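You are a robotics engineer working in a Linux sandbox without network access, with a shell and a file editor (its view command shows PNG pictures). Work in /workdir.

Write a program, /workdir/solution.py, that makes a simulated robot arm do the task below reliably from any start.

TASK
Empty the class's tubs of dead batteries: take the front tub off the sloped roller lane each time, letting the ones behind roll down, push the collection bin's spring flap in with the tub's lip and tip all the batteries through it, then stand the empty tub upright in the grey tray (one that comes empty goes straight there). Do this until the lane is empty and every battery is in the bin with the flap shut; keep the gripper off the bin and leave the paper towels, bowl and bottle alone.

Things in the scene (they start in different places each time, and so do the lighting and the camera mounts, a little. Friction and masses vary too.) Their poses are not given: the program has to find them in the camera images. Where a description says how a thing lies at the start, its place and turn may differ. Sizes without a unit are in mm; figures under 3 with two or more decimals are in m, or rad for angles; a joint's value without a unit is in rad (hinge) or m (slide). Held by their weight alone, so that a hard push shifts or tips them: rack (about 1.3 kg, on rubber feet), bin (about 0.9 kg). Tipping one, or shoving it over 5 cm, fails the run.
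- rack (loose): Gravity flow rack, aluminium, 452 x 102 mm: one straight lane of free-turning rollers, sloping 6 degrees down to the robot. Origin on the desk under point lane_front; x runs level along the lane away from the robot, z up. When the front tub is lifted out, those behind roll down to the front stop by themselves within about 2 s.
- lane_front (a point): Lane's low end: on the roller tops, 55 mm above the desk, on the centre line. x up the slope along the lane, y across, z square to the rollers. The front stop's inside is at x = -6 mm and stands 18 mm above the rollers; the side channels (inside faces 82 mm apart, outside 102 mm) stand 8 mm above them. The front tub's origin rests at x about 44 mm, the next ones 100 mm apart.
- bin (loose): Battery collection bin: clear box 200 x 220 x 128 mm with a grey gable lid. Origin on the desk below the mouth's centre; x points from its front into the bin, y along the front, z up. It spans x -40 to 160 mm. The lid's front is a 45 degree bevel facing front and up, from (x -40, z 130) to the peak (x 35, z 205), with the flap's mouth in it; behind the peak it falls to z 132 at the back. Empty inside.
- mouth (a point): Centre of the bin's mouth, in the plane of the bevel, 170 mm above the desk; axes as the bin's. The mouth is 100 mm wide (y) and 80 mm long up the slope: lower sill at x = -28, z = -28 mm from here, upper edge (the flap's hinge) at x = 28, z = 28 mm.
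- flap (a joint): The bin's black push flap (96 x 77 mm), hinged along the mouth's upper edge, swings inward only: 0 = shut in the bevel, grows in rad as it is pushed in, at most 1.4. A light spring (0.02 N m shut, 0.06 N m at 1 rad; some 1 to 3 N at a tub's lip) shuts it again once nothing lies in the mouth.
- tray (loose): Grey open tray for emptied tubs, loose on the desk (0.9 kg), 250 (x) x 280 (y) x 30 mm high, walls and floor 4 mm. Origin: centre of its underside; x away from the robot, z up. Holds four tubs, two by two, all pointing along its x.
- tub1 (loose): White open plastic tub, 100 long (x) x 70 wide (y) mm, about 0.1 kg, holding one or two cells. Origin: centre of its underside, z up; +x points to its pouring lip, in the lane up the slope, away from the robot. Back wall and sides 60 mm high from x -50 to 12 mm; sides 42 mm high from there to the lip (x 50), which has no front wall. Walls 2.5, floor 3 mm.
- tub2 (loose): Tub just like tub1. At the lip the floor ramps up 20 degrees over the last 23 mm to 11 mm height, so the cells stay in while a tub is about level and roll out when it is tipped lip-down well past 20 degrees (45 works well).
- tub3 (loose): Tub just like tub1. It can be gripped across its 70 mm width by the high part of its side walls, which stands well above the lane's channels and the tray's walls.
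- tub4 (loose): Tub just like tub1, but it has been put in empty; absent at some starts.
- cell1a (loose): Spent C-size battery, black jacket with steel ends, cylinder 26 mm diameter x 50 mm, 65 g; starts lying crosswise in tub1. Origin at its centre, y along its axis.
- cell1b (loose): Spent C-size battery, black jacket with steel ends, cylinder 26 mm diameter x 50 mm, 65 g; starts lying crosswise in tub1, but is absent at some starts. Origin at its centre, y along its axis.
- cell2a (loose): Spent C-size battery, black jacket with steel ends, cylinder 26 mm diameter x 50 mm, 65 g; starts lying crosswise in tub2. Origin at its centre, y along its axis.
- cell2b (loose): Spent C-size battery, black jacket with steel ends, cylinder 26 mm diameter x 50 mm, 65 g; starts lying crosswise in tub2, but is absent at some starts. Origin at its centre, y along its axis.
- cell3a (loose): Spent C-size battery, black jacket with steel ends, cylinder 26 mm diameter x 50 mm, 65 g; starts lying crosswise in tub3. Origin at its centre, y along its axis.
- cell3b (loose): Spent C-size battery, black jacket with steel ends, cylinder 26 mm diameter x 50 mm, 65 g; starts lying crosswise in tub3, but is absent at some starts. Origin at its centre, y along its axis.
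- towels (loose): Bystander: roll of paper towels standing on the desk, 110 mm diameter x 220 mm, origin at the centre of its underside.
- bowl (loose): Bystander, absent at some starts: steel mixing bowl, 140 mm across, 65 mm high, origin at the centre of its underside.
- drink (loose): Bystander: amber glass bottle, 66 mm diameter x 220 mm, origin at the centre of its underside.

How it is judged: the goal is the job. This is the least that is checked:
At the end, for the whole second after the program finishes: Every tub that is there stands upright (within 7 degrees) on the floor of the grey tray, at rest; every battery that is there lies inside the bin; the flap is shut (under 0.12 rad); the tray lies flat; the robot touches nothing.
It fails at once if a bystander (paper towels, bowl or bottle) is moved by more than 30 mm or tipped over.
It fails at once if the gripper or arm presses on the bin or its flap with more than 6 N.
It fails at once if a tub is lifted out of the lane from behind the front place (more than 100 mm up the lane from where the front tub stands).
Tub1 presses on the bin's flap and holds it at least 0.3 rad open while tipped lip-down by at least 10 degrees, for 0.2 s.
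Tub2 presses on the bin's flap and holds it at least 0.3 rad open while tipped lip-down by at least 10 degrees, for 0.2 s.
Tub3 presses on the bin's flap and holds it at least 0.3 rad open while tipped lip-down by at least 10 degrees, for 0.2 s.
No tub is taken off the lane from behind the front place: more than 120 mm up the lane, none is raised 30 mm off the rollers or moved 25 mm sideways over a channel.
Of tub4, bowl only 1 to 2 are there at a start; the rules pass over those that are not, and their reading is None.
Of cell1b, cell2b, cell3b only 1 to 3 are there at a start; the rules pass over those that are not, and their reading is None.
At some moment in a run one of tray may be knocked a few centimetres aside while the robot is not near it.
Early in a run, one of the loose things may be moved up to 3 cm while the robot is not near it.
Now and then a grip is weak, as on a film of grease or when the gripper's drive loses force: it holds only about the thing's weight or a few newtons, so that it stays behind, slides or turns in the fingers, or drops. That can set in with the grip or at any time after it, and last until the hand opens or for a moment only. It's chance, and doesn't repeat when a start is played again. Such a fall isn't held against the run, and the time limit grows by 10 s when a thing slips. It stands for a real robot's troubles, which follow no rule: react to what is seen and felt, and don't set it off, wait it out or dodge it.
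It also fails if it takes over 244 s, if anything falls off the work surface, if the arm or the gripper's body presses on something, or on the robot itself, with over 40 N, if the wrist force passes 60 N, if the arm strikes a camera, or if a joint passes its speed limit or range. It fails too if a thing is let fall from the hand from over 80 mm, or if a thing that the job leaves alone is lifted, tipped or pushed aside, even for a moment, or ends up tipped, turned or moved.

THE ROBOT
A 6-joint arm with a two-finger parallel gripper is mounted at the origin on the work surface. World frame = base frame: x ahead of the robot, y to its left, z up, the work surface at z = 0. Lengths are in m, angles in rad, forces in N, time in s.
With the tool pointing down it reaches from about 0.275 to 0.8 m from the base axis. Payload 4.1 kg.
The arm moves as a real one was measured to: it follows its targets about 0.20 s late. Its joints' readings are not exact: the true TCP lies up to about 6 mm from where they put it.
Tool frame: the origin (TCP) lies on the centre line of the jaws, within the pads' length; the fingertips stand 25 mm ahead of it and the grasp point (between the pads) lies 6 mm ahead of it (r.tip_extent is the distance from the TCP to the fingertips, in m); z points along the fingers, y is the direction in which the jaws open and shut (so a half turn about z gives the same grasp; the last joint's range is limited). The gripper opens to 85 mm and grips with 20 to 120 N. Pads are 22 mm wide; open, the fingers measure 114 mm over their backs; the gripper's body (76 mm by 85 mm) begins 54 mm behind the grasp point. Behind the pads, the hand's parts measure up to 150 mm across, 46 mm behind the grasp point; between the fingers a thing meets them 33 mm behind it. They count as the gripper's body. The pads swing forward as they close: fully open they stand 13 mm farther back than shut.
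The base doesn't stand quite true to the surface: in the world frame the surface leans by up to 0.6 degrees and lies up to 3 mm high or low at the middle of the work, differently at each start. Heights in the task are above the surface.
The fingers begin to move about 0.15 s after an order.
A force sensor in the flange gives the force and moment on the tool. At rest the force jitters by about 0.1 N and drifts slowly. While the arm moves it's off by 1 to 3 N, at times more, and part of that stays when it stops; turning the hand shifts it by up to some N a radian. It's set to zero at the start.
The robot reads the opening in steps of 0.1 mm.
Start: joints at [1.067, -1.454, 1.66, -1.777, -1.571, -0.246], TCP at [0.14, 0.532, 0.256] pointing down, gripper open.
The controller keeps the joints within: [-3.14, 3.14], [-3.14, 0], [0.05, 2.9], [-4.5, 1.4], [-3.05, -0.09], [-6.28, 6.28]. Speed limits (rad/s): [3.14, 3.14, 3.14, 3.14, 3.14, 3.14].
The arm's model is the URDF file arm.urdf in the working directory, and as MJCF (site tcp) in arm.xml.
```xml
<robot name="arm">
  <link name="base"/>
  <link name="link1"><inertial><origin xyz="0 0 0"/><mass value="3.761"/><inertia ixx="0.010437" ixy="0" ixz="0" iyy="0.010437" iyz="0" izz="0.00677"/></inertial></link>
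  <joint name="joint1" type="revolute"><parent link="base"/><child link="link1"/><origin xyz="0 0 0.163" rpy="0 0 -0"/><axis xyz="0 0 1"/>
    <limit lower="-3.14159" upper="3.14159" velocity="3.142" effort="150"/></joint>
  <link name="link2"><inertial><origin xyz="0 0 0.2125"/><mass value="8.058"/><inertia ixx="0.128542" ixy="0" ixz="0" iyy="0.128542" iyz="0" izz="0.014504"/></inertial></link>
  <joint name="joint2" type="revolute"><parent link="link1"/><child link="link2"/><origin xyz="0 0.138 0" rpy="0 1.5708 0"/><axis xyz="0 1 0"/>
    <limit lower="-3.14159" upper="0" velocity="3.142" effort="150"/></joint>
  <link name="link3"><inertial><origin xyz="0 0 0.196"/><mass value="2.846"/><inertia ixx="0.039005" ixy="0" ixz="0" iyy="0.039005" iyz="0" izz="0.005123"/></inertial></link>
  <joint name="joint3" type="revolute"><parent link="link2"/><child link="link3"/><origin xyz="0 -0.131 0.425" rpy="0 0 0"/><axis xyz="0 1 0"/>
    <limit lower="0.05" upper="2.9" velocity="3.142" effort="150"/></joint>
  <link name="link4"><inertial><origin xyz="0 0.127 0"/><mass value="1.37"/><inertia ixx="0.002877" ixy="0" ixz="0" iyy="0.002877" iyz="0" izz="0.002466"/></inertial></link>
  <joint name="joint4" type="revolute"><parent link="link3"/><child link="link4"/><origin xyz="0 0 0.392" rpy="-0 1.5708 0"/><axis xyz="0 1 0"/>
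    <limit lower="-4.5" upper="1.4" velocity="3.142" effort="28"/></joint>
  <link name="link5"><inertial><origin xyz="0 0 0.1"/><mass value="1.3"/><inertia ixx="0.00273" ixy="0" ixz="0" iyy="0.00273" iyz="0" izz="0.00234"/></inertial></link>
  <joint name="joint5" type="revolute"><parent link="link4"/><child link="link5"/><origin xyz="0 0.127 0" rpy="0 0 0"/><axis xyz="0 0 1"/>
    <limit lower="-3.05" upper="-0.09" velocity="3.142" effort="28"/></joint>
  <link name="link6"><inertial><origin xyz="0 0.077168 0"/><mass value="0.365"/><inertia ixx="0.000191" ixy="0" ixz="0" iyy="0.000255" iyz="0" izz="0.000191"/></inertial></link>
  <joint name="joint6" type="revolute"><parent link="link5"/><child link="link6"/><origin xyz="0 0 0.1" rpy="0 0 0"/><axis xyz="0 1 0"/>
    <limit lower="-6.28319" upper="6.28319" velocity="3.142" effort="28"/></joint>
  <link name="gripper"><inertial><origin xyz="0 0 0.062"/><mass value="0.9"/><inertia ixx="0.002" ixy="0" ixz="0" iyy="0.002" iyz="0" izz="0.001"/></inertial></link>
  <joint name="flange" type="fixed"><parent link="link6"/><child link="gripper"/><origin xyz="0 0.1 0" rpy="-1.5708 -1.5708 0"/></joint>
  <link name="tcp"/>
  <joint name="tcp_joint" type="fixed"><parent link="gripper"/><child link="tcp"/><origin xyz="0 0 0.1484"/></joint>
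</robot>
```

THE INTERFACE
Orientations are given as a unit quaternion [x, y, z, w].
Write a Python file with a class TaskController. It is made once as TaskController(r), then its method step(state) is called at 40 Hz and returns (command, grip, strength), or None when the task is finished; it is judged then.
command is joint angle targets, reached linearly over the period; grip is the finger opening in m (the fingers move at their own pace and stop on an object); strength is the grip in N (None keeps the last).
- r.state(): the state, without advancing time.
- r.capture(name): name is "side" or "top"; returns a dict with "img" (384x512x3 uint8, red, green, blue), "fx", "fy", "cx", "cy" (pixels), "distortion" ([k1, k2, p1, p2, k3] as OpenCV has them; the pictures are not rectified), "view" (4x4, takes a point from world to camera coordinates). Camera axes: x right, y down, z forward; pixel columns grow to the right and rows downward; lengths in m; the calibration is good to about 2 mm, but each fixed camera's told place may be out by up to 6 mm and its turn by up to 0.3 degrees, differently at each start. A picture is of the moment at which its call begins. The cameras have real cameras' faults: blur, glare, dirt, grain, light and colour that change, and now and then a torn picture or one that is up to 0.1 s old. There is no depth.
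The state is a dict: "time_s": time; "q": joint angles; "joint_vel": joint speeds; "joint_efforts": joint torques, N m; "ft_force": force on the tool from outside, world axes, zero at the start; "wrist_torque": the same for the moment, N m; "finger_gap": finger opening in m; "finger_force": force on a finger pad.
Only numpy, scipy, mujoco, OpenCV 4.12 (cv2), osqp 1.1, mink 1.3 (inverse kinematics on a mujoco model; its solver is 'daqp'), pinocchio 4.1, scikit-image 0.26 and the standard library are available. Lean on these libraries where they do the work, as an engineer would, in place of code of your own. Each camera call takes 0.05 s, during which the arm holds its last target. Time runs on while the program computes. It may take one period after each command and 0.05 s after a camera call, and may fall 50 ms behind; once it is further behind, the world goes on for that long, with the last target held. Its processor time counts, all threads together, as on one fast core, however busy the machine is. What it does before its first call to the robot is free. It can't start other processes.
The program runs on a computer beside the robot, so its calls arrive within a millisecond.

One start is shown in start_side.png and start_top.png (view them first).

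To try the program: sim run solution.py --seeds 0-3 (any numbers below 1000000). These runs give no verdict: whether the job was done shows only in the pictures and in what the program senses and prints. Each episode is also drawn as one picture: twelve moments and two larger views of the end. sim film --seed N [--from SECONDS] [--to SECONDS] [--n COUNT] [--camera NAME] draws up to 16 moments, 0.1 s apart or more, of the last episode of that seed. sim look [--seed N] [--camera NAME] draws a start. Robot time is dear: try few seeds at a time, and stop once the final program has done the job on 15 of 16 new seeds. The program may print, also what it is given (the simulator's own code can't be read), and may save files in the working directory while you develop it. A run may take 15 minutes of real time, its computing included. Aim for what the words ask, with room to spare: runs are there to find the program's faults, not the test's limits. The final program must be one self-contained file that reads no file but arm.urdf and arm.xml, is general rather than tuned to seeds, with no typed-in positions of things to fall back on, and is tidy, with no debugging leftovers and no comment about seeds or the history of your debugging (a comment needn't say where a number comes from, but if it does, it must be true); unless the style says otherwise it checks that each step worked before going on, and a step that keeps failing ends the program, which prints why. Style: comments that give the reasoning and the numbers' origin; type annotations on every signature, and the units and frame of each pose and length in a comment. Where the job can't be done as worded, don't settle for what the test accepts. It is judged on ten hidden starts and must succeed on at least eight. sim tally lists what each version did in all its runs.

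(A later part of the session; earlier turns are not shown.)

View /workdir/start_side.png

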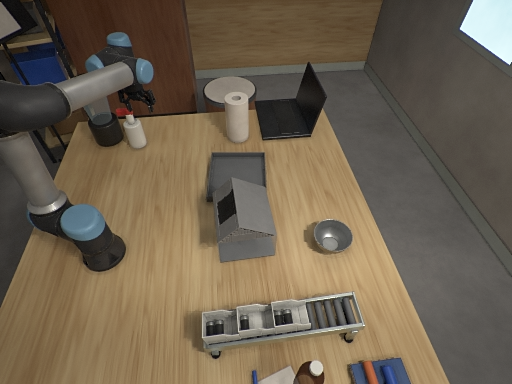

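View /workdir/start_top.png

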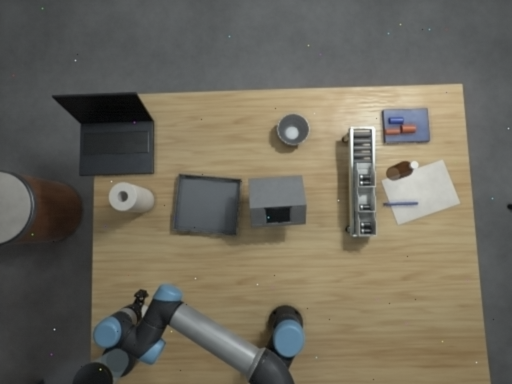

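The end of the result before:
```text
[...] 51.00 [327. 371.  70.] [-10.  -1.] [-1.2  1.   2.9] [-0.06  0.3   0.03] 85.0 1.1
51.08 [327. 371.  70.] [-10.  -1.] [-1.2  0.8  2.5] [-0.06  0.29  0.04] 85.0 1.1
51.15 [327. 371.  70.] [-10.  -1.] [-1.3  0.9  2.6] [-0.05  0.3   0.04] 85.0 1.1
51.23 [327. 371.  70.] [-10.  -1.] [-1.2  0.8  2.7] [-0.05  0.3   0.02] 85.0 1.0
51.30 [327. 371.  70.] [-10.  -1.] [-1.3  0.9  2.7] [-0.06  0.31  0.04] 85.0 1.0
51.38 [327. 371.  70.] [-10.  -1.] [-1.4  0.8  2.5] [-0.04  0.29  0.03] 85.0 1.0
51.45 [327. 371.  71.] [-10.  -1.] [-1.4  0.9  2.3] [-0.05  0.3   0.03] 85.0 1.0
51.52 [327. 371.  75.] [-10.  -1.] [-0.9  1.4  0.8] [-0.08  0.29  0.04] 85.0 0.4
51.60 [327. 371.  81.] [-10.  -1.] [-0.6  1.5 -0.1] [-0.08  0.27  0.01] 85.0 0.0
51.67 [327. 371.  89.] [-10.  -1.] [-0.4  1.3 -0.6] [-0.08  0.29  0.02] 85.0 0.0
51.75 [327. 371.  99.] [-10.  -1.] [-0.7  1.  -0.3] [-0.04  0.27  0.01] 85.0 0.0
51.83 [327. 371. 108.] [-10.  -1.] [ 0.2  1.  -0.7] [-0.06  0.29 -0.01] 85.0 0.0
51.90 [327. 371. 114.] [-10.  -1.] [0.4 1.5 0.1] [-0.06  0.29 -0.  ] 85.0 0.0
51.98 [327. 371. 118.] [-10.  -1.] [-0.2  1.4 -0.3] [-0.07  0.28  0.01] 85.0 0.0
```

```bash
cd /workdir && export OMP_NUM_THREADS=1 OPENBLAS_NUM_THREADS=1; python dev/lib.py d2b82e | head -90 | grep -v "place\|stray"; python dev/f.py d2b82e 32.5 37 6; sim film --seed 13 --from 18 --to 50 --n 16
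```

```text
== d2b82e
0.0 rack [341.0 -328.0 -57.4] 0.54
0.0 bin [424.3 382.8 -116.3] 0.51
0.0 tray [433.9 42.0 71.4] 0.61
5.2 fingers [-2.7 6.5 0.0] 0.63
11.2 desk 0.28
11.2 rack [342.4 -333.5 0.3 -60.1] [-1.8 4.4 3.3 6.2 9.1]
11.2 bin [425.5 373.9 0.3 -112.5] [-2.7 6.1 3.3 7.0 7.5]
11.2 tray [433.7 34.2 0.3 76.3] [-3.4 5.5 3.3 7.8 8.0]
12.5 tray [0.0 -0.0] 0.64
12.5 rack [-0.3 -0.0] 0.60
12.5 pick [385.3 -335.7 59.8 -1.9 -104.7 -42.0] [-17.0 44.9 -174.5]
23.8 bin [0.3 0.0 2.5] 0.56
23.8 tray [0.0 -0.0] 0.64
23.8 rack [-12.9 -0.9 2.5] 0.49
28.1 tray [0.0 -0.0] 0.64
28.1 rack [-0.6 -0.3 2.5] 0.49
28.1 pick [368.0 -327.1 59.3 -10.8 -104.2 48.5] [-17.0 44.9 -174.5]
36.6 tray [0.0 -0.0] 0.64
36.6 rack [6.3 -0.0 0.0] 0.50
36.6 pick [383.8 -325.4 60.3 -14.2 -103.7 81.7] [-17.0 44.9 -174.5]
45.9 bin [-0.3 -0.0 0.0] 0.56
45.9 held [4.1 -0.4 22.1] -45.55 0.08 0.46
50.3 floor 13.50
54.4 bin [0.2 -0.0 0.0] 0.56
54.4 tray [11.7 -40.5 -2.5] 0.65
54.4 rack [7.4 1.7 -7.5] 0.62
57.7 pick [180.4 339.8 0.3 -190.3] [-17.0 44.9 -174.5]
66.0 bin [-0.3 0.3 2.5] 0.57
66.0 held [0.8 -0.1 0.0] -1.72 0.63 0.64
73.7 held [0.6 -0.1 -0.0] -1.15 0.64 0.64
73.7 bin [-0.0 -0.3 0.0] 0.57
75.9 tray [0.6 -2.5] 0.63
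75.9 hover [4.4 0.3 1.0] 0.56
80.4 floor -2.24
83.9 tray [-0.9 -0.0 5.0] 0.64
83.9 in tray [56.8 59.4 4.0 15.0] 0.40
83.9 rack [-0.9 0.3 0.0] 0.63
83.9 darkness 0.59
83.9 pick [385.1 -336.1 59.8 -2.4 -104.7 -39.4] [-17.0 44.9 -174.5]
93.2 bin [-0.3 0.0 0.0] 0.57
93.2 held [-5.9 0.6 -5.1] 2.29 0.59 0.61
98.1 floor 0.05
102.2 bin [0.2 -0.0 0.0] 0.56
102.2 tray [0.6 0.3 -2.5] 0.65
102.2 in tray [56.1 58.4 4.0 25.0] 0.43
102.2 rack [0.3 -0.3 0.0] 0.64
104.8 pick [300.7 384.4 0.3 -162.5] [-17.0 44.9 -174.5]
32.52 [ 346. -328.  102.] [-16.   3.] [2.  2.3 1.2] [-0.06  0.45 -0.08] 85.0 0.0
32.67 [ 346. -328.  102.] [-16.   3.] [1.9 1.9 1.3] [-0.09  0.43 -0.1 ] 85.0 0.0
32.82 [ 346. -328.  102.] [-16.   3.] [-1.4  4.6 12.3] [0.81 0.52 0.08] 74.5 14.6
32.97 [ 346. -328.  102.] [-16.   3.] [ 1.3  2.  10.4] [ 0.24 -0.26 -0.05] 70.3 22.6
33.12 [ 346. -328.  102.] [-16.   3.] [ 1.9  3.3 12.9] [ 0.55 -0.63  0.01] 69.2 79.4
33.27 [ 346. -328.  102.] [-16.   3.] [ 1.8  3.2 13. ] [ 0.57 -0.63  0.01] 69.2 79.4
33.42 [ 346. -328.  102.] [-16.   3.] [2.4 1.8 4.3] [ 0.05 -0.21 -0.11] 69.2 87.0
33.57 [ 347. -328.  103.] [-16.   3.] [1.  0.8 1.2] [-0.32  0.43 -0.22] 69.8 11.2
33.72 [ 346. -328.  102.] [-16.   3.] [0.7 1.2 0.8] [-0.23  0.46 -0.17] 70.0 10.6
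33.87 [ 346. -328.  102.] [-16.   3.] [1.1 0.8 1.7] [-0.33  0.42 -0.2 ] 70.0 10.5
34.02 [ 346. -328.  102.] [-16.   3.] [1.1 0.5 1.8] [-0.39  0.39 -0.23] 70.0 10.5
34.17 [ 346. -328.  102.] [-16.   3.] [1.3 0.5 1.9] [-0.39  0.39 -0.23] 70.0 10.5
34.32 [ 346. -328.  102.] [-16.   3.] [1.4 2.1 0.1] [ 0.01  0.46 -0.06] 78.9 0.0
34.47 [ 346. -328.  102.] [-16.   3.] [1.2 2.4 0.1] [ 0.02  0.45 -0.07] 85.0 0.0
34.62 [ 346. -328.  103.] [-16.   3.] [1.4 2.7 0.1] [ 0.02  0.45 -0.07] 85.0 0.0
34.77 [ 346. -328.  107.] [-16.   3.] [ 1.2  2.4 -0.6] [ 0.02  0.45 -0.06] 85.0 0.0
34.92 [ 346. -328.  122.] [-16.   3.] [ 1.8  2.  -0.6] [ 0.01  0.45 -0.06] 85.0 0.0
35.07 [ 346. -328.  140.] [-16.   3.] [ 2.3  1.7 -0.9] [ 0.02  0.44 -0.06] 85.0 0.0
35.22 [ 346. -328.  150.] [-16.   3.] [ 1.4  2.3 -0.5] [ 0.02  0.41 -0.07] 85.0 0.0
35.37 [ 346. -328.  152.] [-16.   3.] [ 1.7  2.  -0.2] [ 0.01  0.41 -0.06] 85.0 0.0
35.52 [ 346. -328.  154.] [-16.   3.] [1.1 3.  0.5] [ 0.02  0.44 -0.08] 85.0 0.0
35.67 [ 342. -328.  166.] [-15.   3.] [ 1.9  2.5 -0.5] [ 0.01  0.44 -0.07] 85.0 0.0
35.82 [ 319. -328.  186.] [-11.   1.] [ 2.4  2.  -0.7] [ 0.01  0.37 -0.04] 85.0 0.0
35.97 [ 282. -330.  195.] [-4. -2.] [ 3.2  1.3 -1.3] [ 0.02  0.26 -0.07] 85.0 0.0
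36.12 [ 262. -330.  195.] [-1. -3.] [3.1 2.  1.1] [ 0.02  0.23 -0.05] 85.0 0.0
36.27 [ 259. -330.  195.] [ 0. -3.] [2.  2.2 0.5] [ 0.    0.15 -0.07] 85.0 0.0
36.42 [ 259. -330.  195.] [ 0. -3.] [ 2.9  2.3 -0.1] [ 0.01  0.05 -0.07] 85.0 0.0
36.57 [ 259. -330.  195.] [ 0. -3.] [ 3.2  2.3 -0.3] [ 0.01  0.02 -0.06] 85.0 0.0
36.98 [ 262. -330.  195.] [-0. -3.] [3.  2.2 0.1] [ 0.01  0.01 -0.07] 85.0 0.0
picture: /workdir/pics/part_1_13.png
```

View /workdir/pics/part_1_13.png

```bash
cd /workdir && export OMP_NUM_THREADS=1 OPENBLAS_NUM_THREADS=1; cat dev/lib.py; cat > dev/z.py <<'E'
import sys; sys.path.insert(0,'dev')
from lib import *
h=sys.argv[1]; P=[r for r in load(h) if r[0]=='pic']; ims=[]
for t in sys.argv[2].split(','):
    for n in ('side','top'):
        p=min((p for p in P if p[1]==n),key=lambda p:abs(p[3]['time_s']-float(t)))
        import solution as S
        v=S.View(p[2]); ims.append(crop(p[2],v,np.array(eval(sys.argv[3])),36,5,np.zeros((0,3)),t))
sheet(ims,4)
E
python dev/z.py d2b82e 12.5,23.8,28.1,36.6 "(.39,-.33,.09)"
```

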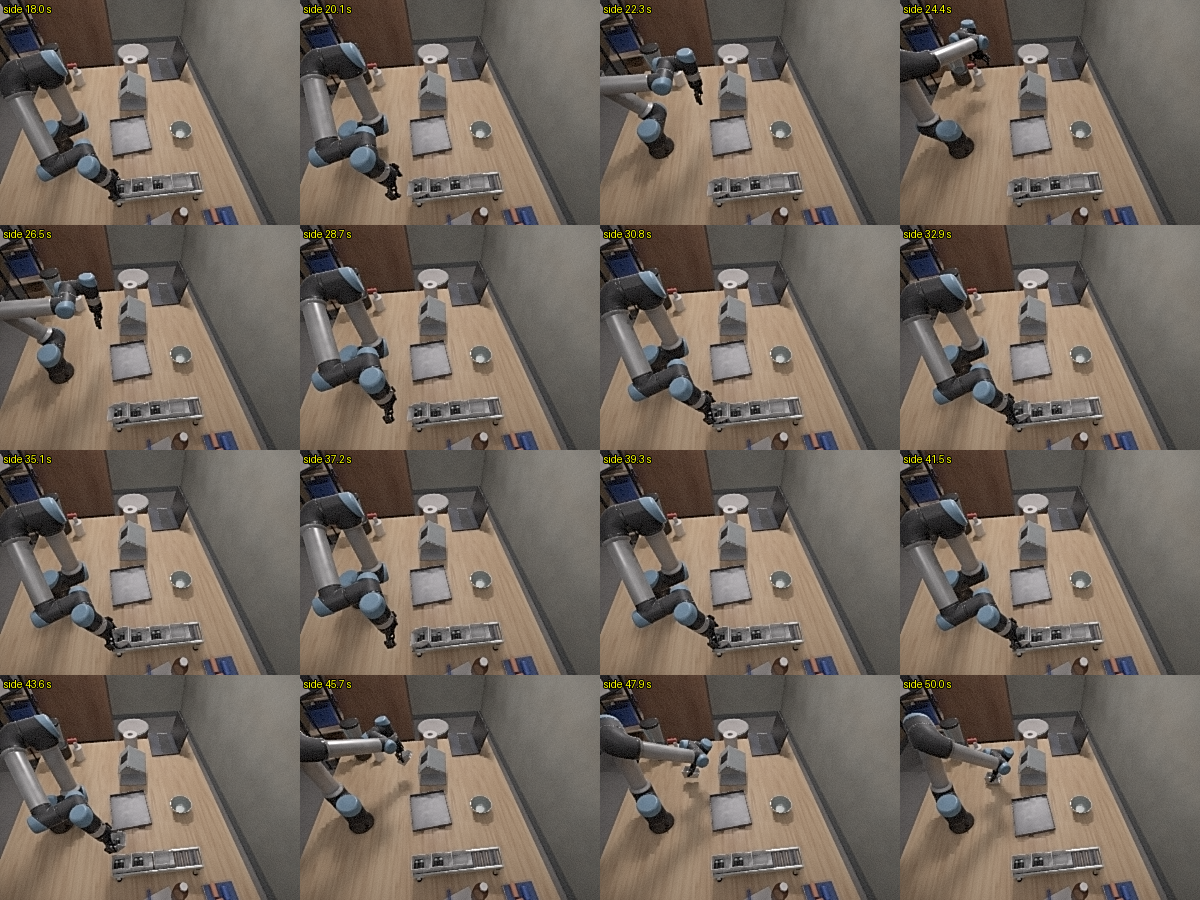

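```text
import pickle,sys; sys.path.insert(0,'/workdir')
def load(h):
    out=[]
    with open(f'/workdir/data/run_{h}.pkl','rb') as f:
        while True:
            try: out.append(pickle.load(f))
            except Exception: return out
if __name__=='__main__':
    for h in sys.argv[1:]:
        print('==',h)
        for r in load(h):
            if r[0]=='txt': print(r[1])
import cv2,numpy as np
def crop(shot,v,c,h=26,F=8,marks=(),label=''):
    K=np.array([[shot["fx"], 0, shot["cx"]], [0, shot["fy"], shot["cy"]], [0, 0, 1]])
    img=cv2.undistort(shot['img'],K,np.array(shot['distortion']))[...,::-1].copy(); u=v.project(np.array(c)).round()
    im=cv2.resize(cv2.getRectSubPix(img,(2*h+1,2*h+1),tuple(map(float,u))),None,fx=F,fy=F,interpolation=cv2.INTER_CUBIC)
    if len(marks):
        for w in v.project(marks): cv2.circle(im,tuple(int(a) for a in (w-u+h+.5)*F),1 if F<8 else 2,(0,255,0),-1)
    cv2.putText(im,label,(5,20),0,.6,(0,0,255),2); return im
def sheet(ims,n,name='a'):
    ims=list(ims)
    while len(ims)%n: ims.append(ims[0]*0)
    cv2.imwrite(f'/workdir/pics/{name}.png',np.vstack([np.hstack(ims[i:i+n]) for i in range(0,len(ims),n)]))
```

View /workdir/pics/a.png

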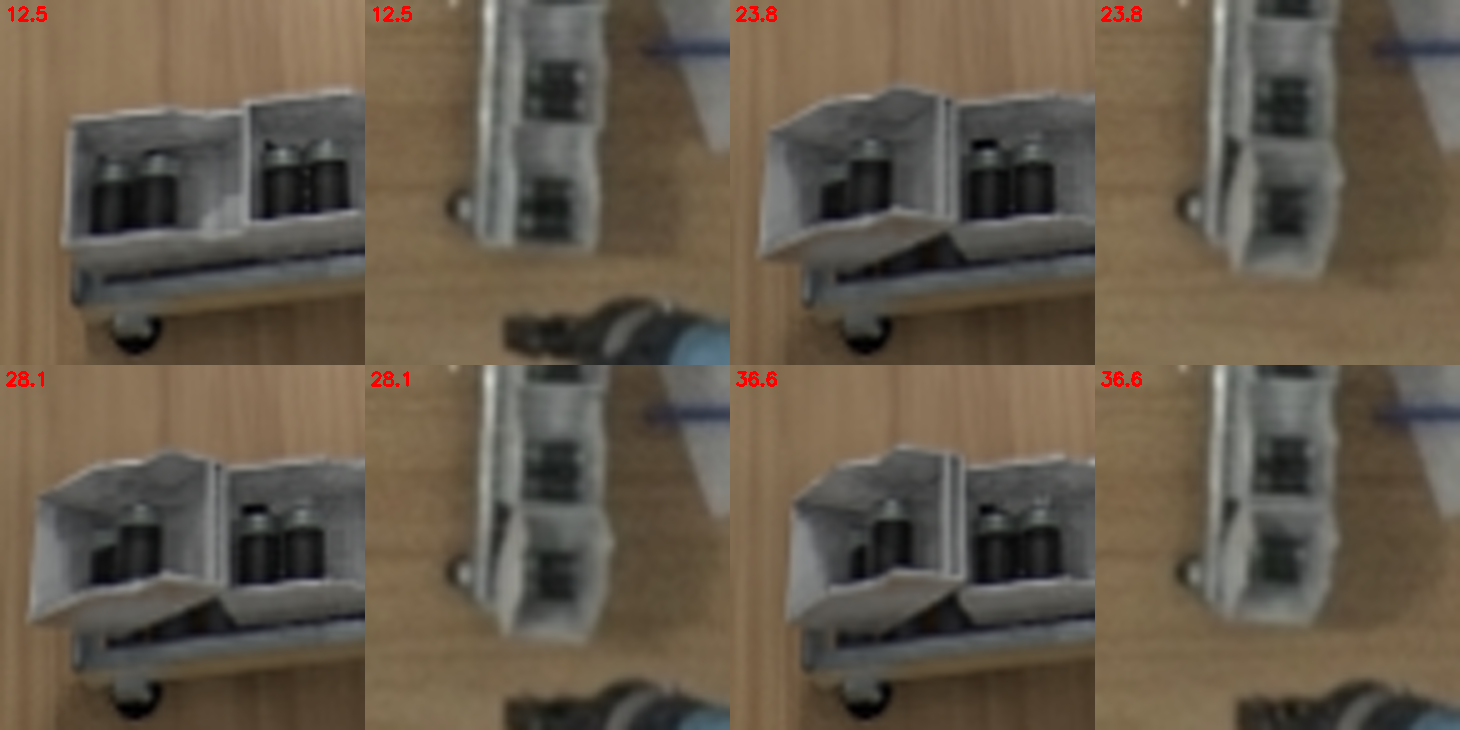

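```bash
cd /workdir && export OMP_NUM_THREADS=1 OPENBLAS_NUM_THREADS=1; cat > dev/t20.py <<'E'
import sys,time; sys.path.insert(0,'dev')
from held import *
np.set_printoptions(suppress=True,precision=0,linewidth=200)
ims=[]
for h in sys.argv[1:]:
  for t,ps in cases(h,'pick'):
    c=ctl(ps[0])
    if abs(float(t.split('[')[1].split()[2])-58)>12: continue
    V=c.rack.local([View(p[2]) for p in ps]); sol=c.arm.solids(); place=c.rack.pose@lane_place(0)
    t0=time.time()
    lv,ls=fit(V,TUB,place,flat(.008,.08),flat(.004,.04),sol)
    ti,ts=fit(V,TUB,place@pose(z=.036),(.04,0,.03,0,.9,0),(.005,0,.005,0,.1,0),sol)
    ti,ts2=polish(V,TUB,ti,(.004,.006,.004,0,.08,.08),sol)
    print(h,t[:6],'%.2f %.2f %.2f'%(ls,ts,ts2),coords(inv(place)@ti)*[1e3,1e3,1e3,57,57,57],'%.2fs'%(time.time()-t0))
    if ts>ls:
        for p,v in zip(ps,V): ims.append(crop(p[2],v,ti[:3,3],36,4,apply(ti,v.visible(TUB,ti,sol).points),t[:5]))
if ims: sheet(ims,4)
E
python dev/t20.py d2b82e 10ff6b 71e498 30f201; ls -t data | head -20
```

```text
d2b82e 12.5 p 0.47 0.47 0.47 [-1.  1. -1.  0. -1.  0.] 0.24s
d2b82e 28.1 p 0.33 0.47 0.48 [ 19.   0.  36.   1. -42.  -2.] 0.27s
d2b82e 36.6 p 0.27 0.40 0.42 [ 31.   4.  33.   3. -54.  -4.] 0.16s
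d2b82e 83.9 p 0.45 0.46 0.48 [-6.  0. -1.  0.  5.  2.] 0.12s
d2b82e 149.2  0.43 0.44 0.43 [ 2.  1. -2.  0. -2. -0.] 0.13s
d2b82e 195.2  0.49 0.49 0.50 [-0.  1. -2. -0.  0. -0.] 0.13s
10ff6b 11.8 p 0.47 0.46 0.49 [-4. -1.  2. -0.  5.  0.] 0.11s
10ff6b 45.1 p 0.49 0.48 0.50 [-1. -2.  3.  0.  3.  1.] 0.12s
10ff6b 71.3 p 0.47 0.50 0.51 [-5.  1.  2.  0.  5.  1.] 0.12s
10ff6b 97.7 p 0.46 0.44 0.44 [-0. -3.  2. -0.  1. -0.] 0.14s
10ff6b 106.4  0.42 0.42 0.42 [-0. -1.  1.  0.  1.  0.] 0.12s
71e498 13.0 p 0.47 0.47 0.49 [-5. -2.  2.  0.  7.  2.] 0.28s
30f201 11.6 p 0.41 0.43 0.43 [-8.  0.  1.  0.  9.  2.] 0.22s
run_d2b82e.pkl
run_10ff6b.pkl
run_30f201.pkl
run_71e498.pkl
run_91839e.pkl
run_b2ac4e.pkl
run_4ffda3.pkl
run_713b48.pkl
run_e83174.pkl
run_1d9b7b.pkl
run_8a78d3.pkl
run_a21d8b.pkl
run_b2789f.pkl
run_2f0c71.pkl
run_6d7baa.pkl
run_e9f982.pkl
lane.pkl
fing_5bba26.pkl
fing_47b0dc.pkl
fing_08e5c6.pkl
```

View /workdir/pics/a.png

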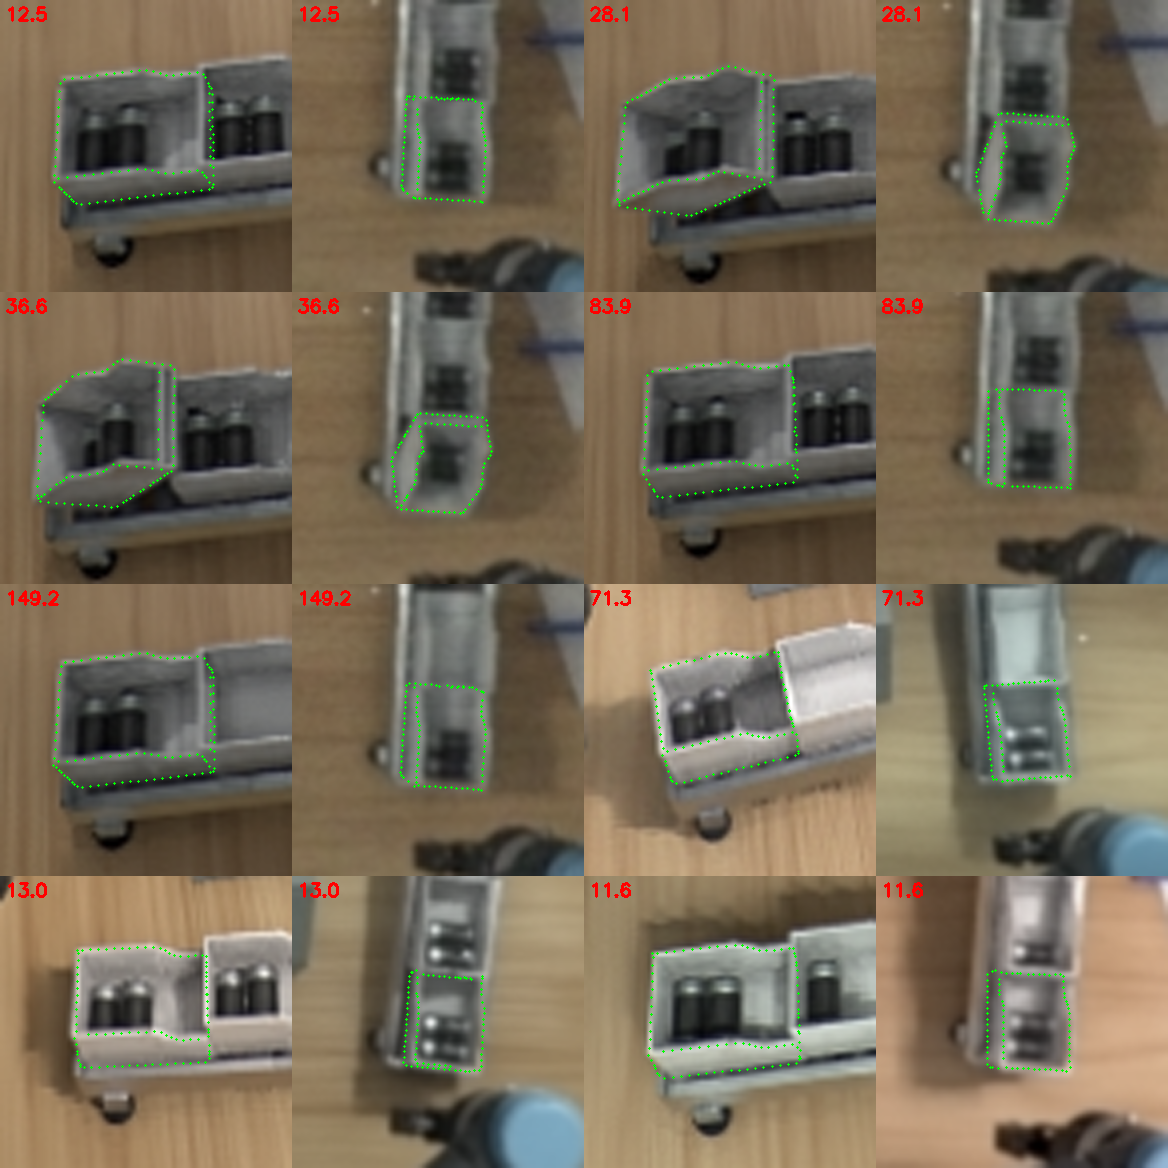

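```bash
cd /workdir && cp solution.py dev/master.py && cat > dev/ed1.py <<'E'
p='/workdir/dev/master.py'; s=open(p).read()
def R(a,b):
    global s
    assert s.count(a)==1,(s.count(a),a)
    s=s.replace(a,b)
def between(a,b,new):
    global s
    i=s.index(a); j=s.index(b,i); s=s[:i]+new+s[j:]

R('''those of the task sheet. The hand frame has its origin at the TCP, y along the jaws' travel and z
pointing back up the fingers, so a hand that hangs straight down has no roll or pitch.
''','''those of the task sheet. The hand frame has its origin at the TCP, y along the jaws' travel and z
pointing back up the fingers, so a hand that hangs straight down has no roll or pitch. Points and
solids are in the world frame too unless a comment says otherwise. Speeds are in m/s and rad/s,
forces in N.

Things are found by matching wire models, made from the task sheet's sizes, to the edges in both
cameras' pictures. Every move is guarded by the force sensor and every hold by the finger readings.
When a step fails, the hand is emptied safely, the scene is looked at afresh and the job goes on
from what is seen.
''')
R('''    return np.r_[frame[:3, 3], Rotation.from_matrix(frame[:3, :3]).as_euler("xyz")]
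''','''    return np.r_[frame[:3, 3], Rotation.from_matrix(frame[:3, :3]).as_euler("xyz")]


def turn_between(one: Array, other: Array) -> float:
    """The angle between two poses' orientations."""
    return float(Rotation.from_matrix(one[:3, :3].T @ other[:3, :3]).magnitude())
''')
R('''def apply(frame: Array, points: Numbers) -> Array:
''','''def apply(frame: Array, points: Numbers) -> Array:
    """Points given in `frame`, in the frame that `frame` itself is given in."""
''')
R('''def at_height(frame: Array, z: float) -> Array:
''','''def at_height(frame: Array, z: float) -> Array:
    """The same pose, moved up or down to this world z."""
''')
R('''    """A shape that is symmetric in y, from the polylines of its +y half (mm)."""''',
  '''    """A shape that is symmetric in y, from the polylines of its +y half, with a point every
    `spacing` (both in mm, in the thing's frame)."""''')
R('''    """The +y half of a rectangle that runs from (x0, z0) to (x1, z1)."""''','''    """The +y half of a rectangle that runs from (x0, z0) to (x1, z1), in mm."""''')
R('''# Sizes in mm from the task sheet. The slope of the tub's wall from x = 12 to 27, the place of the
# rack's ends and the outline of the fingers' linkage were measured in the camera pictures.''',
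'''# Sizes in mm, in each thing's frame, from the task sheet. The slope of the tub's wall from x = 12
# to 27, the rack's ends and the outline of the fingers' linkage were read off camera pictures.''')
R('''# What the hand and a carried tub have to keep clear of, each in its thing's frame.''','''# What the hand and a carried tub have to keep clear of, each in its thing's frame (mm).''')
R('''FULL_RACK_BODY = box((-12, -53, -100), (442, 53, 62), LANE)''','''FULL_RACK_BODY = box((-12, -53, -100), (442, 53, 62), LANE)  # with tubs on it''')
R('''    """Points on the fingers, linkage, body and wrist, in the hand frame."""''','''    """Points on the fingers, linkage, body and wrist at this jaw opening, in the hand frame."""''')
R('''def loaded_rack(count: int) -> Shape:
''','''def loaded_rack(count: int) -> Shape:
    """The rack with the rims of `count` tubs on it, in the rack's frame."""
''')
R('''# ------------------------------------------------------------------------------------- vision

''','''# ------------------------------------------------------------------------------------- vision

# Least scores of a match (see `agreement`). In the pictures, fixtures scored about 0.45 to 0.65
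# and tubs and fingers 0.35 to 0.65, the lower figures when partly hidden or badly lit.
FIXTURE_SCORE = 0.25
TUB_SCORE = 0.3
LOADED_DARKNESS = 1.15  # tubs with cells measured 1.37 or more, empty ones up to 1.05
CELL_CONTRAST = 0.24  # spilt cells measured this or more, shadows and glare up to 0.2

''')
between('FIXTURE_SCORE = 0.25\nTUB_SCORE = 0.3\nCELL','def trace','')
R('''    """How much darker than its rim the darkest patch inside a tub is, as a share of what only a
    cell gives: in the pictures, shadows stayed below 0.75 (side) and 0.6 (top) log units."""
''','''    """How much darker than its rim the darkest patch inside a tub is, in units of a deep shadow,
    which measured about 0.75 (side camera) and 0.6 (top camera) log units."""
''')
R('''    """How much darker (log units) each spot is than the darkest part of a ring round it. The ring
    takes in one cell or two side by side; a shadow along a wall runs through it and fails."""''',
'''    """How much darker (log units) each world point is than the darkest part of a ring round it.
    The ring takes in one cell or two side by side; a shadow along a wall crosses it and fails."""''')
R('''        """Follow a knock of some centimetres."""''','''        """Update the pose, which a knock may have changed by some centimetres."""''')
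R('''        """Fit in each camera alone, and correct the shifts so that both agree on one pose."""''',
'''        """Fit in each camera alone, standing at world z `desk`, and correct the shifts so that
        both agree on one pose, in which the top camera has the share `top_weight`."""''')

# ---- arm
R('''OPEN = 0.085
SOFT_GRIP, FIRM_GRIP = 25.0, 80.0  # N
''','''OPEN = 0.085  # the jaws' full opening
SOFT_GRIP, FIRM_GRIP = 25.0, 80.0  # N: near the least, and two thirds of the most
FLANGE_TO_TIPS = 0.160  # the URDF's 148 mm to the TCP, and 12 mm on to the open fingertips
''')
R('''        self.mind_weak_grip = False  # whether a fall of the pads' force interrupts a move
''','''        self.mind_weak_grip = False  # whether a fall of the pads' force interrupts a move
        self.tip_moment = np.zeros(3)  # N m, world axes: of the last contact, between the tips
''')
R('''    def sense(self, state: dict[str, Any]) -> None:
''','''    def sense(self, state: dict[str, Any]) -> None:
        """Take in this period's readings."""
''')
R('''    def solids(self) -> list[Array]:
        hand = self.hand()
''','''    def solids(self) -> list[Array]:
        """The hand and the links where they are now."""
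        hand = self.hand()
''')
R('''    def converge(self, frame: Array, iterations: int) -> bool:
''','''    def converge(self, frame: Array, iterations: int) -> bool:
        """Iterate `config` to this hand pose; whether it got there."""
''')
R('''        bearing = np.arctan2(frame[1, 3], frame[0, 3]) - 0.3
''','''        # Start from the elbow-up posture of the start, turned towards the pose.
        bearing = np.arctan2(frame[1, 3], frame[0, 3]) - 0.3
''')
R('''    def halt(self, joints: Array) -> None:
''','''    def halt(self, joints: Array) -> None:
        """Make these joint angles the target, and go on from there."""
''')
R('''    def check_hold(self) -> None:
''','''    def check_hold(self) -> None:
        """A lost load shows as the jaws closing, a weak grip as the pads' force falling."""
''')
between('        rest_force, trail = self.state["ft_force"]','            trail.append','''        before, trail = self.state, [self.state["q"]]
        for row in [*rows, *[rows[-1]] * round(settle / PERIOD)]:
            self.aim, self.target = row[:6], row[6:]
            yield
            self.check_hold()
            force, moment = (self.state[key] - before[key] for key in ("ft_force", "wrist_torque"))
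            if norm(force) > limit:
                contact = self.hand()
                self.tip_moment = moment + np.cross(FLANGE_TO_TIPS * contact[:3, 2], force)
                # The target leads the arm by 0.2 s: pull it back to just short of the contact.
                self.halt(trail[-3:][0])
                yield from self.wait(0.25)
                return contact
''')
R('''        yield from self.wait(0.3 + (self.state["finger_gap"] - least) / 0.12)
''','''        yield from self.wait(0.3 + (self.state["finger_gap"] - least) / 0.12)  # lag and travel
''')

# ---- job
R('''TRAY_FLOOR = 0.004
MAX_SETBACKS = 8
''','''TRAY_FLOOR = 0.004  # over the desk
MAX_SETBACKS = 6  # without one more emptied tub reaching the tray
GATE = pose(0.29, 0.25, 0.28)  # a hand pose between the start and the work, above everything
''')
R('''    """The hand's pose in a tub's frame, leaning back from the lip by `lean`.
''','''    """The hand's pose in a tub's frame, `x` along the tub and leaning back from the lip by `lean`.
''')
between('# The tub goes in level','STAND_OFF','''# Tub poses in the bin's frame. The tub goes in level, 11 mm over the sill, and tips only once its
# lip is inside. It is the top corners of the side walls, 31 mm above the lip, that hold the flap,
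# so the gap for the 26 mm cells is 31 mm times the cosine of the angle between flap and tub. A
# steep tub opens that gap with the flap less far in: at 62 degrees the bin stays put, while at 50
# the spring pushed hard enough to slide it. From x = 8 mm on the walls meet the mouth's upper edge.
''')
R('''# The ways a fallen tub can lie, in a frame on the desk under its middle.
UPRIGHT = np.eye(4)
RESTS = [UPRIGHT, pose''','''# The ways a dropped tub can lie, in a frame on the desk under its middle: upright, on either side,
# on its back wall, upside down.
RESTS = [pose(), pose''')
R('''    loaded: bool
    pours: int
''','''    loaded: bool  # it holds cells
    pours: int  # as for a stowed tub
''')
between('class TaskController:','    def step(','''class TaskController:
    """Looks at the scene, does the most pressing thing, and looks again, until nothing is left."""

    rack: Fixture
    bin: Fixture
    tray: Fixture
    start_views: list[View]  # side, top: the scene before anything was touched
    start_hand: Array  # the hand's pose in those pictures

    def __init__(self, r: Any) -> None:
        self.robot = r
        self.arm = Arm()
        self.job = self.run()
        self.setbacks = 0  # since the job last got further
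        self.desk = 0.0  # world z of the desk at the rack, by the joints' readings
        self.tub_count = self.in_lane = 0
        self.empty_turn: int | None = None  # how many tubs come before the one put in empty
        self.in_tray: list[Stowed] = []
        self.held: Held | None = None
        self.untidy = False  # a tub or cells may lie about
        self.cells: list[Array] = []  # world centres of spilt cells
        self.cells_tried: list[Array] = []  # the same, of those the hand has been to
        self.gave_up_cell = False
        self.last_hold = np.zeros(3)  # world point near which a missing tub was last had
        self.bin_error = np.zeros(3)  # world: seen minus expected place of a tub before the bin
        self.last_offset = np.zeros(3)  # the same as last measured, whether from a slip or not

''')
R('''    def step(self, state: dict[str, Any]) -> tuple[Array, float, float] | None:
''','''    def step(self, state: dict[str, Any]) -> tuple[Array, float, float] | None:
        """Joint targets, jaw opening and grip strength for the next period; None at the end."""
''')
between('    def run(self)','    # -- finding the fixtures','''    def run(self) -> Steps:
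        yield from self.calibrate()
        most_done, troubled = 0, False
        while True:
            try:
                if troubled:
                    yield from self.recover()
                troubled = False
                if not (yield from self.do_next()):
                    return
            except Setback as reason:
                if self.setbacks == MAX_SETBACKS:
                    raise Failure(f"too many setbacks in a row, the last: {reason}") from None
                self.report(f"{reason}; trying again")
                self.setbacks, troubled = self.setbacks + 1, True
            done = sum(not stowed.loaded for stowed in self.in_tray)
            if done > most_done:
                most_done, self.setbacks = done, 0
                self.report(f"{done} of {self.tub_count} tubs in the tray")

    def report(self, news: str) -> None:
        print(f"{self.arm.state['time_s']:.0f} s: {news}.")

    def do_next(self) -> Steps:
        """One piece of the job; returns False when there is none left."""
        if self.untidy and (yield from self.tidy_up()):
            return True
        # From here, before the lane, the arm hides neither lane nor tray from the cameras.
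        yield from self.travel(self.rack.pose @ pose(-0.07, 0, TRAVEL_HEIGHT))
        views = self.look()
        self.survey_tray(views, forget=True)
        front = self.survey_lane(views)
        if self.tub_missing():
            self.untidy = True
            raise Setback("a tub is neither in the lane nor in the tray")
        if self.in_lane and front is None:
            raise Setback("no tub stands at the front stop")
        for stowed in self.in_tray:
            tub = self.tray.pose @ stowed.place
            loaded = stowed.loaded or (stowed.pours < 2 and self.shows_cells(self.tray, views, tub))
            if loaded or (self.in_lane and not stowed.in_slot()):
                yield from self.process(tub, loaded, stowed)
                return True
        if front is not None:
            # Tipping an empty tub costs only time, so it takes two signs to pass one as empty.
            empty = (self.tub_count - self.in_lane == self.empty_turn
                     and not self.shows_cells(self.rack, views, front))
            yield from self.process(front, not empty)
            return True
        self.final_check(views)
        return False

''')
R('''    loaded: bool = False  # known to hold cells, whatever the cameras say
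''','''    loaded: bool  # known to hold cells, whatever the cameras say

    def in_slot(self) -> bool:
        """Whether it stands near enough to a slot, and square enough, to leave the others free."""
        return abs(self.place[1, 0]) < 0.2 and any(
            (abs(self.place - slot)[:2, 3] < (0.014, 0.025)).all() for slot in SLOTS)
''')
R('''    def look(self) -> list[View]:
''','''    def look(self) -> list[View]:
        """The side and the top view, in the order used throughout."""
''')
R('''        self.rack.reconcile(self.start_views, np.array([side_shift, np.zeros(3)]), self.desk, 0, [])
''','''        shifts = np.array([side_shift, np.zeros(3)])
        self.rack.reconcile(self.start_views, shifts, self.desk, 0, [])
''')
R('''        # Broadside to the camera, near the base, and higher than anything on the desk.''','''        # Hand poses: broadside to the camera, near the base, and higher than anything on the desk.''')
R('''        """The desk's z before the lane. Its lean and height and the joints' errors add up to less
        than 15 mm; at 6 mm/s the arm's lag presses the shut fingers on it with about 20 N."""''',
'''        """The desk's world z before the lane. Its lean and height and the joints' errors add up to
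        under 15 mm; at 6 mm/s the arm's lag pressed the shut fingers on it with 20 to 30 N."""''')
R('''    def tub_in_lane(self, views: list[View], index: int, solids: list[Array]) -> tuple[Array, bool]:''','''    def tub_in_lane(self, views: list[View], index: int, solids: list[Array]) -> tuple[Array, bool]:''')
R('''        half of a tub's floor would be, count against it: in the pictures that left over 0.3 for a
        tub and about 0.1 at most for none."""''','''        half of a tub's floor would be, count against it: in the pictures that left about 0.3 or
        more for a tub and about 0.1 or less for none."""''')
between('        present = [there for _, there in fits]','    def tub_missing','''        present = [there for _, there in fits]
        fallen = self.fallen_on_lane(local, solids) if self.setbacks else None
        present[0] |= fallen is not None
        self.in_lane = min(sum(present), 4 - len(self.in_tray))
        self.tub_count = max(self.tub_count, self.in_lane + len(self.in_tray))
        self.rack.shape = loaded_rack(self.in_lane)
        if fallen is not None or not (self.in_lane and present[0]):
            return fallen
        # The sharper side camera, which was tied to the fingers, has the last word.
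        return polish(local[:1], TUB.part(TUB.is_rim), fits[0][0], flat(0.003, 0.02), solids)[0]

    def fallen_on_lane(self, views: list[View], solids: list[Array]) -> Array | None:
        """The pose of a tub that fell back and lies tilted on the front stop or the tub behind.

        Matched freely, level tubs came out tilted by up to 9 degrees and 0.04 better."""
        place = self.rack.pose @ lane_place(0)
        level_score = fit(views, TUB, place, flat(0.008, 0.08), flat(0.004, 0.04), solids)[1]
        tub, _ = fit(views, TUB, place @ pose(z=0.036), (0.04, 0, 0.03, 0, 0.9, 0),
                     (0.005, 0, 0.005, 0, 0.1, 0), solids)
        tub, score = polish(views, TUB, tub, (0.004, 0.006, 0.004, 0, 0.08, 0.08), solids)
        trace("fallen", turn_between(place, tub) / DEG, score, level_score)
        tilted = turn_between(place, tub) > 12 * DEG
        return tub if tilted and score > max(level_score + 0.07, 0.35) else None

''')
R('''    def stowed_bodies(self, but: Stowed | None = None) -> list[Array]:
''','''    def stowed_bodies(self, but: Stowed | None = None) -> list[Array]:
        """The solids of the tubs in the tray."""
''')
R('''        """Update the poses of the tray and its tubs. With a clear view, `forget` those not seen."""''',
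'''        """Update the poses of the tray and its tubs. With a clear view, `forget` tubs not seen;
        otherwise, with the hand in the way, only a good match may move one."""''')
R('''            if score > (0.27 if forget else 0.36):''','''            if score > TUB_SCORE * (0.9 if forget else 1.2):''')
between('    def darkness(self','    def sight_held','''    def shows_cells(self, near: Fixture, views: list[View], tub: Array) -> bool:
        """Whether the tub at this pose, in or on the fixture, looks as if it held a cell."""
        trace("darkness", darkness_inside(near.local(views), tub, self.arm.solids()))
        return darkness_inside(near.local(views), tub, self.arm.solids()) > LOADED_DARKNESS

''')
R('''        trace("held", (seen - expected)[:3, 3] * 1000, coords(inv(expected) @ seen)[4] / DEG,
              near_score, far_score)''','''        trace("held", (seen - expected)[:3, 3] * 1000, turn_between(expected, seen) / DEG, near_score, far_score)''')
R('''    def final_check(self, views: list[View]) -> None:
        if any(self.darkness(self.tray, views, self.tray.pose @ stowed.place) > 1.15
''','''    def final_check(self, views: list[View]) -> None:
        """With the lane empty and all tubs seen in the tray: the cells and the flap."""
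        if any(self.shows_cells(self.tray, views, self.tray.pose @ stowed.place)
''')
R('''        # A shut flap shows the same black patch in the lid as at the start.
''','''        # A shut flap fills the mouth with black, darker than the grey lid beside it (bin frame).
''')
R('''    def raised(self, hand: Array) -> Array:
''','''    def raised(self, hand: Array) -> Array:
        """This hand pose at travelling height."""
''')
R('''        """Take a tub, tip it into the bin if it holds cells, and stand it in the tray."""''','''        """Take the tub at this pose, tip its cells into the bin, and stand it in the tray."""''')
R('''        """Whether this grasp keeps the hand off the lid, and within reach, when tipped."""''','''        """Whether this grasp (tub frame) keeps the hand off the lid, and in reach, when tipped."""''')
R('''    def pouring_grasp(self) -> Array:
''','''    def pouring_grasp(self) -> Array:
        """The least leaning grasp (tub frame) to pour with; lean brings the wrist nearer."""
''')
between('    def choose_grasp','        self.held = Held(','''    def choose_grasp(self, tub: Array, loaded: bool, stowed: Stowed | None) -> Array:
        """The first grasp (tub frame) in order of preference with reach and room for the hand.

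        The steepest leans are for a tub that stands on its back wall."""
        holds = [self.pouring_grasp() if loaded else grasp(5 * DEG)] + [
            grasp(lean * DEG, x) for x in (-0.017, -0.036, 0.002)
            for lean in (0, -20, 20, -35, 35, -50)]
        points = carried(tub @ np.array(holds), hand_points(OPEN))
        room = np.minimum(points[..., 2].min(1) - self.desk - 0.010,
                          clearance(points, self.obstacles(stowed) + [self.rack.pose @ RACK_BODY]))
        for wanted in (0.005, 0.0):
            for hold in np.array(holds)[room > wanted]:
                if self.arm.ease(tub @ hold) > 0:
                    return hold
        raise Setback("there is no room to grip a tub")

    def straddle(self, tub: Array, hold: Array) -> Steps:
        """Bring the open fingers down beside the tub's walls; returns the hand's pose there."""
        arm = self.arm
        # A tub that lies tilted is approached along the fingers, any other along its own z.
        back = hold[:3, 2] if tub[2, 2] < 0.9 else np.array([0, 0, 1])  # tub frame

        def above(height: float) -> Array:
            return tub @ pose(*height * back) @ hold

        arm.opening = OPEN
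        yield from self.travel(self.raised(above(0.08)), above(0.05), above(0.042))
        for _ in range(3):
            # Slowly while the fingertips pass the rim, on which they land if the pose is off.
            contact = yield from arm.feel(above(0.024), speed=0.014, settle=0)
            if contact is None:
                contact = yield from arm.feel(above(0), speed=0.03)
            if contact is None:
                return above(0)
            short = (contact - above(0))[:3, 3] @ tub[:3, :3] @ back
            trace("landed", short * 1000, arm.tip_moment * 1000)
            if short < 0.012:  # the linkage is on the rim: the tub stands higher than thought
                tub = tub @ pose(*(short + 0.003) * back)
            else:  # the moment tells which finger is on the rim, and so where the tub really is
                tub = tub @ pose(y=0.006 * np.sign(arm.tip_moment @ tub[:3, 0]))
            yield from arm.move(above(0.042), speed=0.06)
        raise Setback("the fingers do not get down beside the tub")

    def pick(self, tub: Array, hold: Array, loaded: bool, stowed: Stowed | None) -> Steps:
        """Grip the tub at this pose with the grasp `hold` and lift it clear of the one behind."""
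        arm = self.arm
        trace("pick", coords(tub) * 1000, coords(hold) * 1000)
        hand = yield from self.straddle(tub, hold)
        yield from arm.grip(0.066, 0.074)  # the tub is 70 mm wide
''')
R('Held(hold, above(0), loaded','Held(hold, hand, loaded')
R('''        # 10 N with which the closing pads press it down.
        lifted = pose(z=0.075) @ above(0)
        if (yield from arm.feel(lifted, speed=0.11, limit=28, settle=0)) is not None:''','''        # 10 N or so with which the closing pads were measured to press it down.
        if (yield from arm.feel(pose(z=0.075) @ hand, speed=0.11, limit=28, settle=0)) is not None:''')
between('    def pour(self)','        self.bin_error = offset','''    def pour(self) -> Steps:
        """Push the flap in with the held tub's lip, tip the cells through, and come out again."""
        arm, held = self.arm, self.held
        yield from self.travel(self.before_bin(STAND_OFF), speed=0.35)
        views = self.look()
        self.bin.track(views, self.blockers(but=self.bin))
        expected, seen = self.sight_held(views)
        # Cameras and joints were out by up to 10 mm here, which is steered out. More is a slip,
        # unless it shows again after a fresh grip.
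        offset, last = (seen - expected)[:3, 3], self.last_offset
        self.last_offset = offset
        usual = min(norm(offset), norm(offset - self.bin_error)) < 0.011
        if turn_between(expected, seen) > 7 * DEG or not (usual or norm(offset - last) < 0.005):
            self.note_shift(expected, seen)
''')
R('''        yield from arm.wait(0.6)
''','''        yield from arm.wait(0.6)  # a cell rolls the tub's length in about 0.2 s
''')
R('''        if (abs(coords(inv(expected) @ seen)[4]) > 7 * DEG
                or norm((seen - expected)[:3, 3] - offset) > 0.008):''','''        # A tub that moved in the fingers meanwhile may not have been tipped as planned.
        if turn_between(expected, seen) > 7 * DEG or norm((seen - expected)[:3, 3] - offset) > 0.008:''')
R('''    def note_shift(self, expected: Array, seen: Array) -> NoReturn:
''','''    def note_shift(self, expected: Array, seen: Array) -> NoReturn:
        """Correct the grasp from the tub's two poses, so that it can be put down level."""
''')
R('''        """A pose in the tray for the held tub, nudged away from whatever has crept near it."""''','''        """A world pose in the tray for the held tub, nudged away from what has crept near it."""''')
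R('''    def slot(self) -> Array:
''','''    def slot(self) -> Array:
        """As `free_slot`, where one has to be found."""
''')
R('''        for height, speed in ((0.04, 0.11), (doubt, 0.035), (-0.012, 0.014)):
            contact = yield from arm.feel(pose(z=height) @ hand, speed=speed, limit=5, settle=0.05)
            if contact is not None:
                break
        # Without a contact, a weak grip has let the tub slide up between the fingers.
''','''        # A weak grip lets the tub slide up between the fingers, and then no contact is felt. The
        # survey of the tray that follows shows whether it stands as it should.
        for height, speed in ((0.04, 0.11), (doubt, 0.035), (-0.012, 0.014)):
            contact = yield from arm.feel(pose(z=height) @ hand, speed=speed, limit=5, settle=0.05)
            if contact is not None:
                break
''')
R('''    def let_go(self) -> Steps:
''','''    def let_go(self) -> Steps:
        """Open the jaws and rise until the fingertips are above a tub's rim."""
''')
between('        gate = pose(0.29','    def find_stray','''        yield from self.travel(GATE, self.start_hand)
        views = self.look()
        self.bin.track(views, self.blockers(but=self.bin))
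        self.survey_tray(views, forget=True)
        self.survey_lane(views)
        stray = self.find_stray(views) if self.tub_missing() else None
        solids = self.blockers(but=self.tray) + self.stowed_bodies() + [
            self.bin.pose @ BIN_BODY, self.rack.pose @ FULL_RACK_BODY,
            *([] if stray is None else [stray @ TUB_BODY])]
        cells = find_cells(self.tray.local(views), self.start_views, self.desk, solids)
        # What has twice not been there to pick up is given up on; it may well be a shadow.
        self.cells = [cell for cell in cells
                      if sum(norm(cell - tried) < 0.015 for tried in self.cells_tried) < 2]
        self.gave_up_cell = len(self.cells) < len(cells)
        yield from self.arm.move(GATE, settle=0)
        if stray is not None:
            if abs(stray[2, 1]) > 0.7 or stray[2, 2] < -0.7:
                raise Failure("a tub lies on its side or upside down, where it cannot be gripped")
            # In doubt, or with no view into it, it is tipped.
            loaded = not 0 < darkness_inside(self.tray.local(views), stray, []) < 0.9
            yield from self.process(stray, loaded)
        elif self.cells and self.in_tray:
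            self.cells_tried.append(self.cells[0])
            yield from self.gather(self.cells.pop(0))
            return True  # still untidy: the next look shows whether the cell is gone
        self.untidy = bool(self.cells)
        return stray is not None

''')
R('''        def search(reach: float, heights: Numbers, turns: Array, step: Numbers) -> tuple[Array, float]:
''','''        def search(reach: float, heights: Numbers, turns: Array,
                   step: Numbers) -> tuple[Array, float]:
            """The best match within `reach`, at these heights over the desk, turned these ways."""
''')
R('''            result = best_of(local, TUB, frames.reshape(-1, 4, 4), np.concatenate(scores), step,
                             solids, tries=6)
            trace("stray", result[0][:3, 3] * 1000, result[0][:3, 0] * 100, result[0][2, 2], result[1])
            return result
''','''            return best_of(local, TUB, frames.reshape(-1, 4, 4), np.concatenate(scores), step,
                           solids, tries=6)
''')
R('''        if max(score for _, score in results) < 0.45:  # then it may lean on something
''','''        # Tubs flat on the desk scored about 0.5 or more; one that does not may lean on something.
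        if max(score for _, score in results) < 0.45:
''')
R('''        if score < TUB_SCORE:
            raise Setback("a tub is missing")''','''        trace("stray", tub[:3, 3] * 1000, tub[:3, 0] * 100, tub[2, 2], np.array([r[1] * 100 for r in results]))
        if score < TUB_SCORE:
            raise Setback("a tub is missing")''')
R('''        """Put a spilt cell into a tub in the tray, from which it goes to the bin like the rest."""''','''        """Put the cell at this world point into a tub in the tray, to be tipped like the rest."""''')
R('''        hands = np.array([centre @ pose(yaw=yaw * DEG) @ pose(-0.01 * np.sign(lean), pitch=-lean * DEG)
                          for lean in (0, 25, -25, 40, -40) for yaw in np.arange(-90, 90, 15)])''','''        hands = np.array([centre @ pose(yaw=yaw) @ pose(-0.01 * np.sign(lean), pitch=-lean * DEG)
                          for lean in (0, 25, -25, 40, -40) for yaw in np.arange(-6, 6) * 15 * DEG])''')
R('''        yield from arm.grip(0.022, 0.058)
''','''        yield from arm.grip(0.022, 0.058)  # a cell is 26 mm across and 50 mm long
''')
open(p,'w').write(s)
E
python dev/ed1.py && cat > dev/build.py <<'E'
import re
s=open('/workdir/dev/master.py').read()
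s=s.replace('def trace(*what: Any) -> None:\n    pass\n\n\n','')
s=re.sub(r'^ *trace\(.*\n','',s,flags=re.M)
open('/workdir/solution.py','w').write(s)
E
python dev/build.py; sed -i 's#cat solution.py dev/wrap.py#cat dev/master.py dev/wrap.py#' dev/go.sh; awk 'length>100{print FILENAME": "FNR}' solution.py; grep -n trace solution.py; python -m pyflakes solution.py 2>&1 | head; python -c "import solution"; wc -l solution.py
python - <<'E'
import sys; sys.path.insert(0,'dev')
from lib import *
import glob,re,numpy as np
for f in sorted(glob.glob('data/run_*.pkl')):
    T=[r[1] for r in load(f[9:15]) if r[0]=='txt']
    fx=[float(t.split()[-1]) for t in T if re.match(r'\S+ (rack|bin|tray) \[[^\]]*\] 0\.\d+$',t)]
    it=[float(t.split()[-1]) for t in T if ' in tray' in t]
    if fx: print(f,min(fx),max(fx),sorted(it)[:4])
E
```

```text
solution.py: 1092
1318 solution.py
data/run_10ff6b.pkl 0.48 0.63 [0.38, 0.4, 0.46, 0.47]
data/run_1d9b7b.pkl 0.49 0.7 [0.37, 0.41, 0.46, 0.47]
data/run_2f0c71.pkl 0.58 0.69 [0.47, 0.47, 0.47, 0.48]
data/run_30f201.pkl 0.53 0.62 []
data/run_4ffda3.pkl 0.46 0.66 [0.36, 0.37, 0.37, 0.37]
data/run_6d7baa.pkl 0.56 0.67 [0.41, 0.41, 0.41, 0.42]
data/run_713b48.pkl 0.46 0.63 [0.24, 0.24, 0.25, 0.47]
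data/run_71e498.pkl 0.5 0.61 []
data/run_8a78d3.pkl 0.49 0.69 [0.28, 0.32, 0.32, 0.38]
data/run_91839e.pkl 0.49 0.65 [0.27, 0.27, 0.27, 0.27]
data/run_a21d8b.pkl 0.56 0.69 [0.53, 0.54]
data/run_b2789f.pkl 0.42 0.68 [0.44, 0.44, 0.44, 0.45]
data/run_b2ac4e.pkl 0.51 0.63 [0.25, 0.25, 0.29, 0.3]
data/run_d2b82e.pkl 0.49 0.73 [0.26, 0.34, 0.39, 0.39]
data/run_e83174.pkl 0.48 0.63 [0.31, 0.34, 0.35, 0.35]
data/run_e9f982.pkl 0.5 0.71 [0.39, 0.39, 0.4, 0.42]
```

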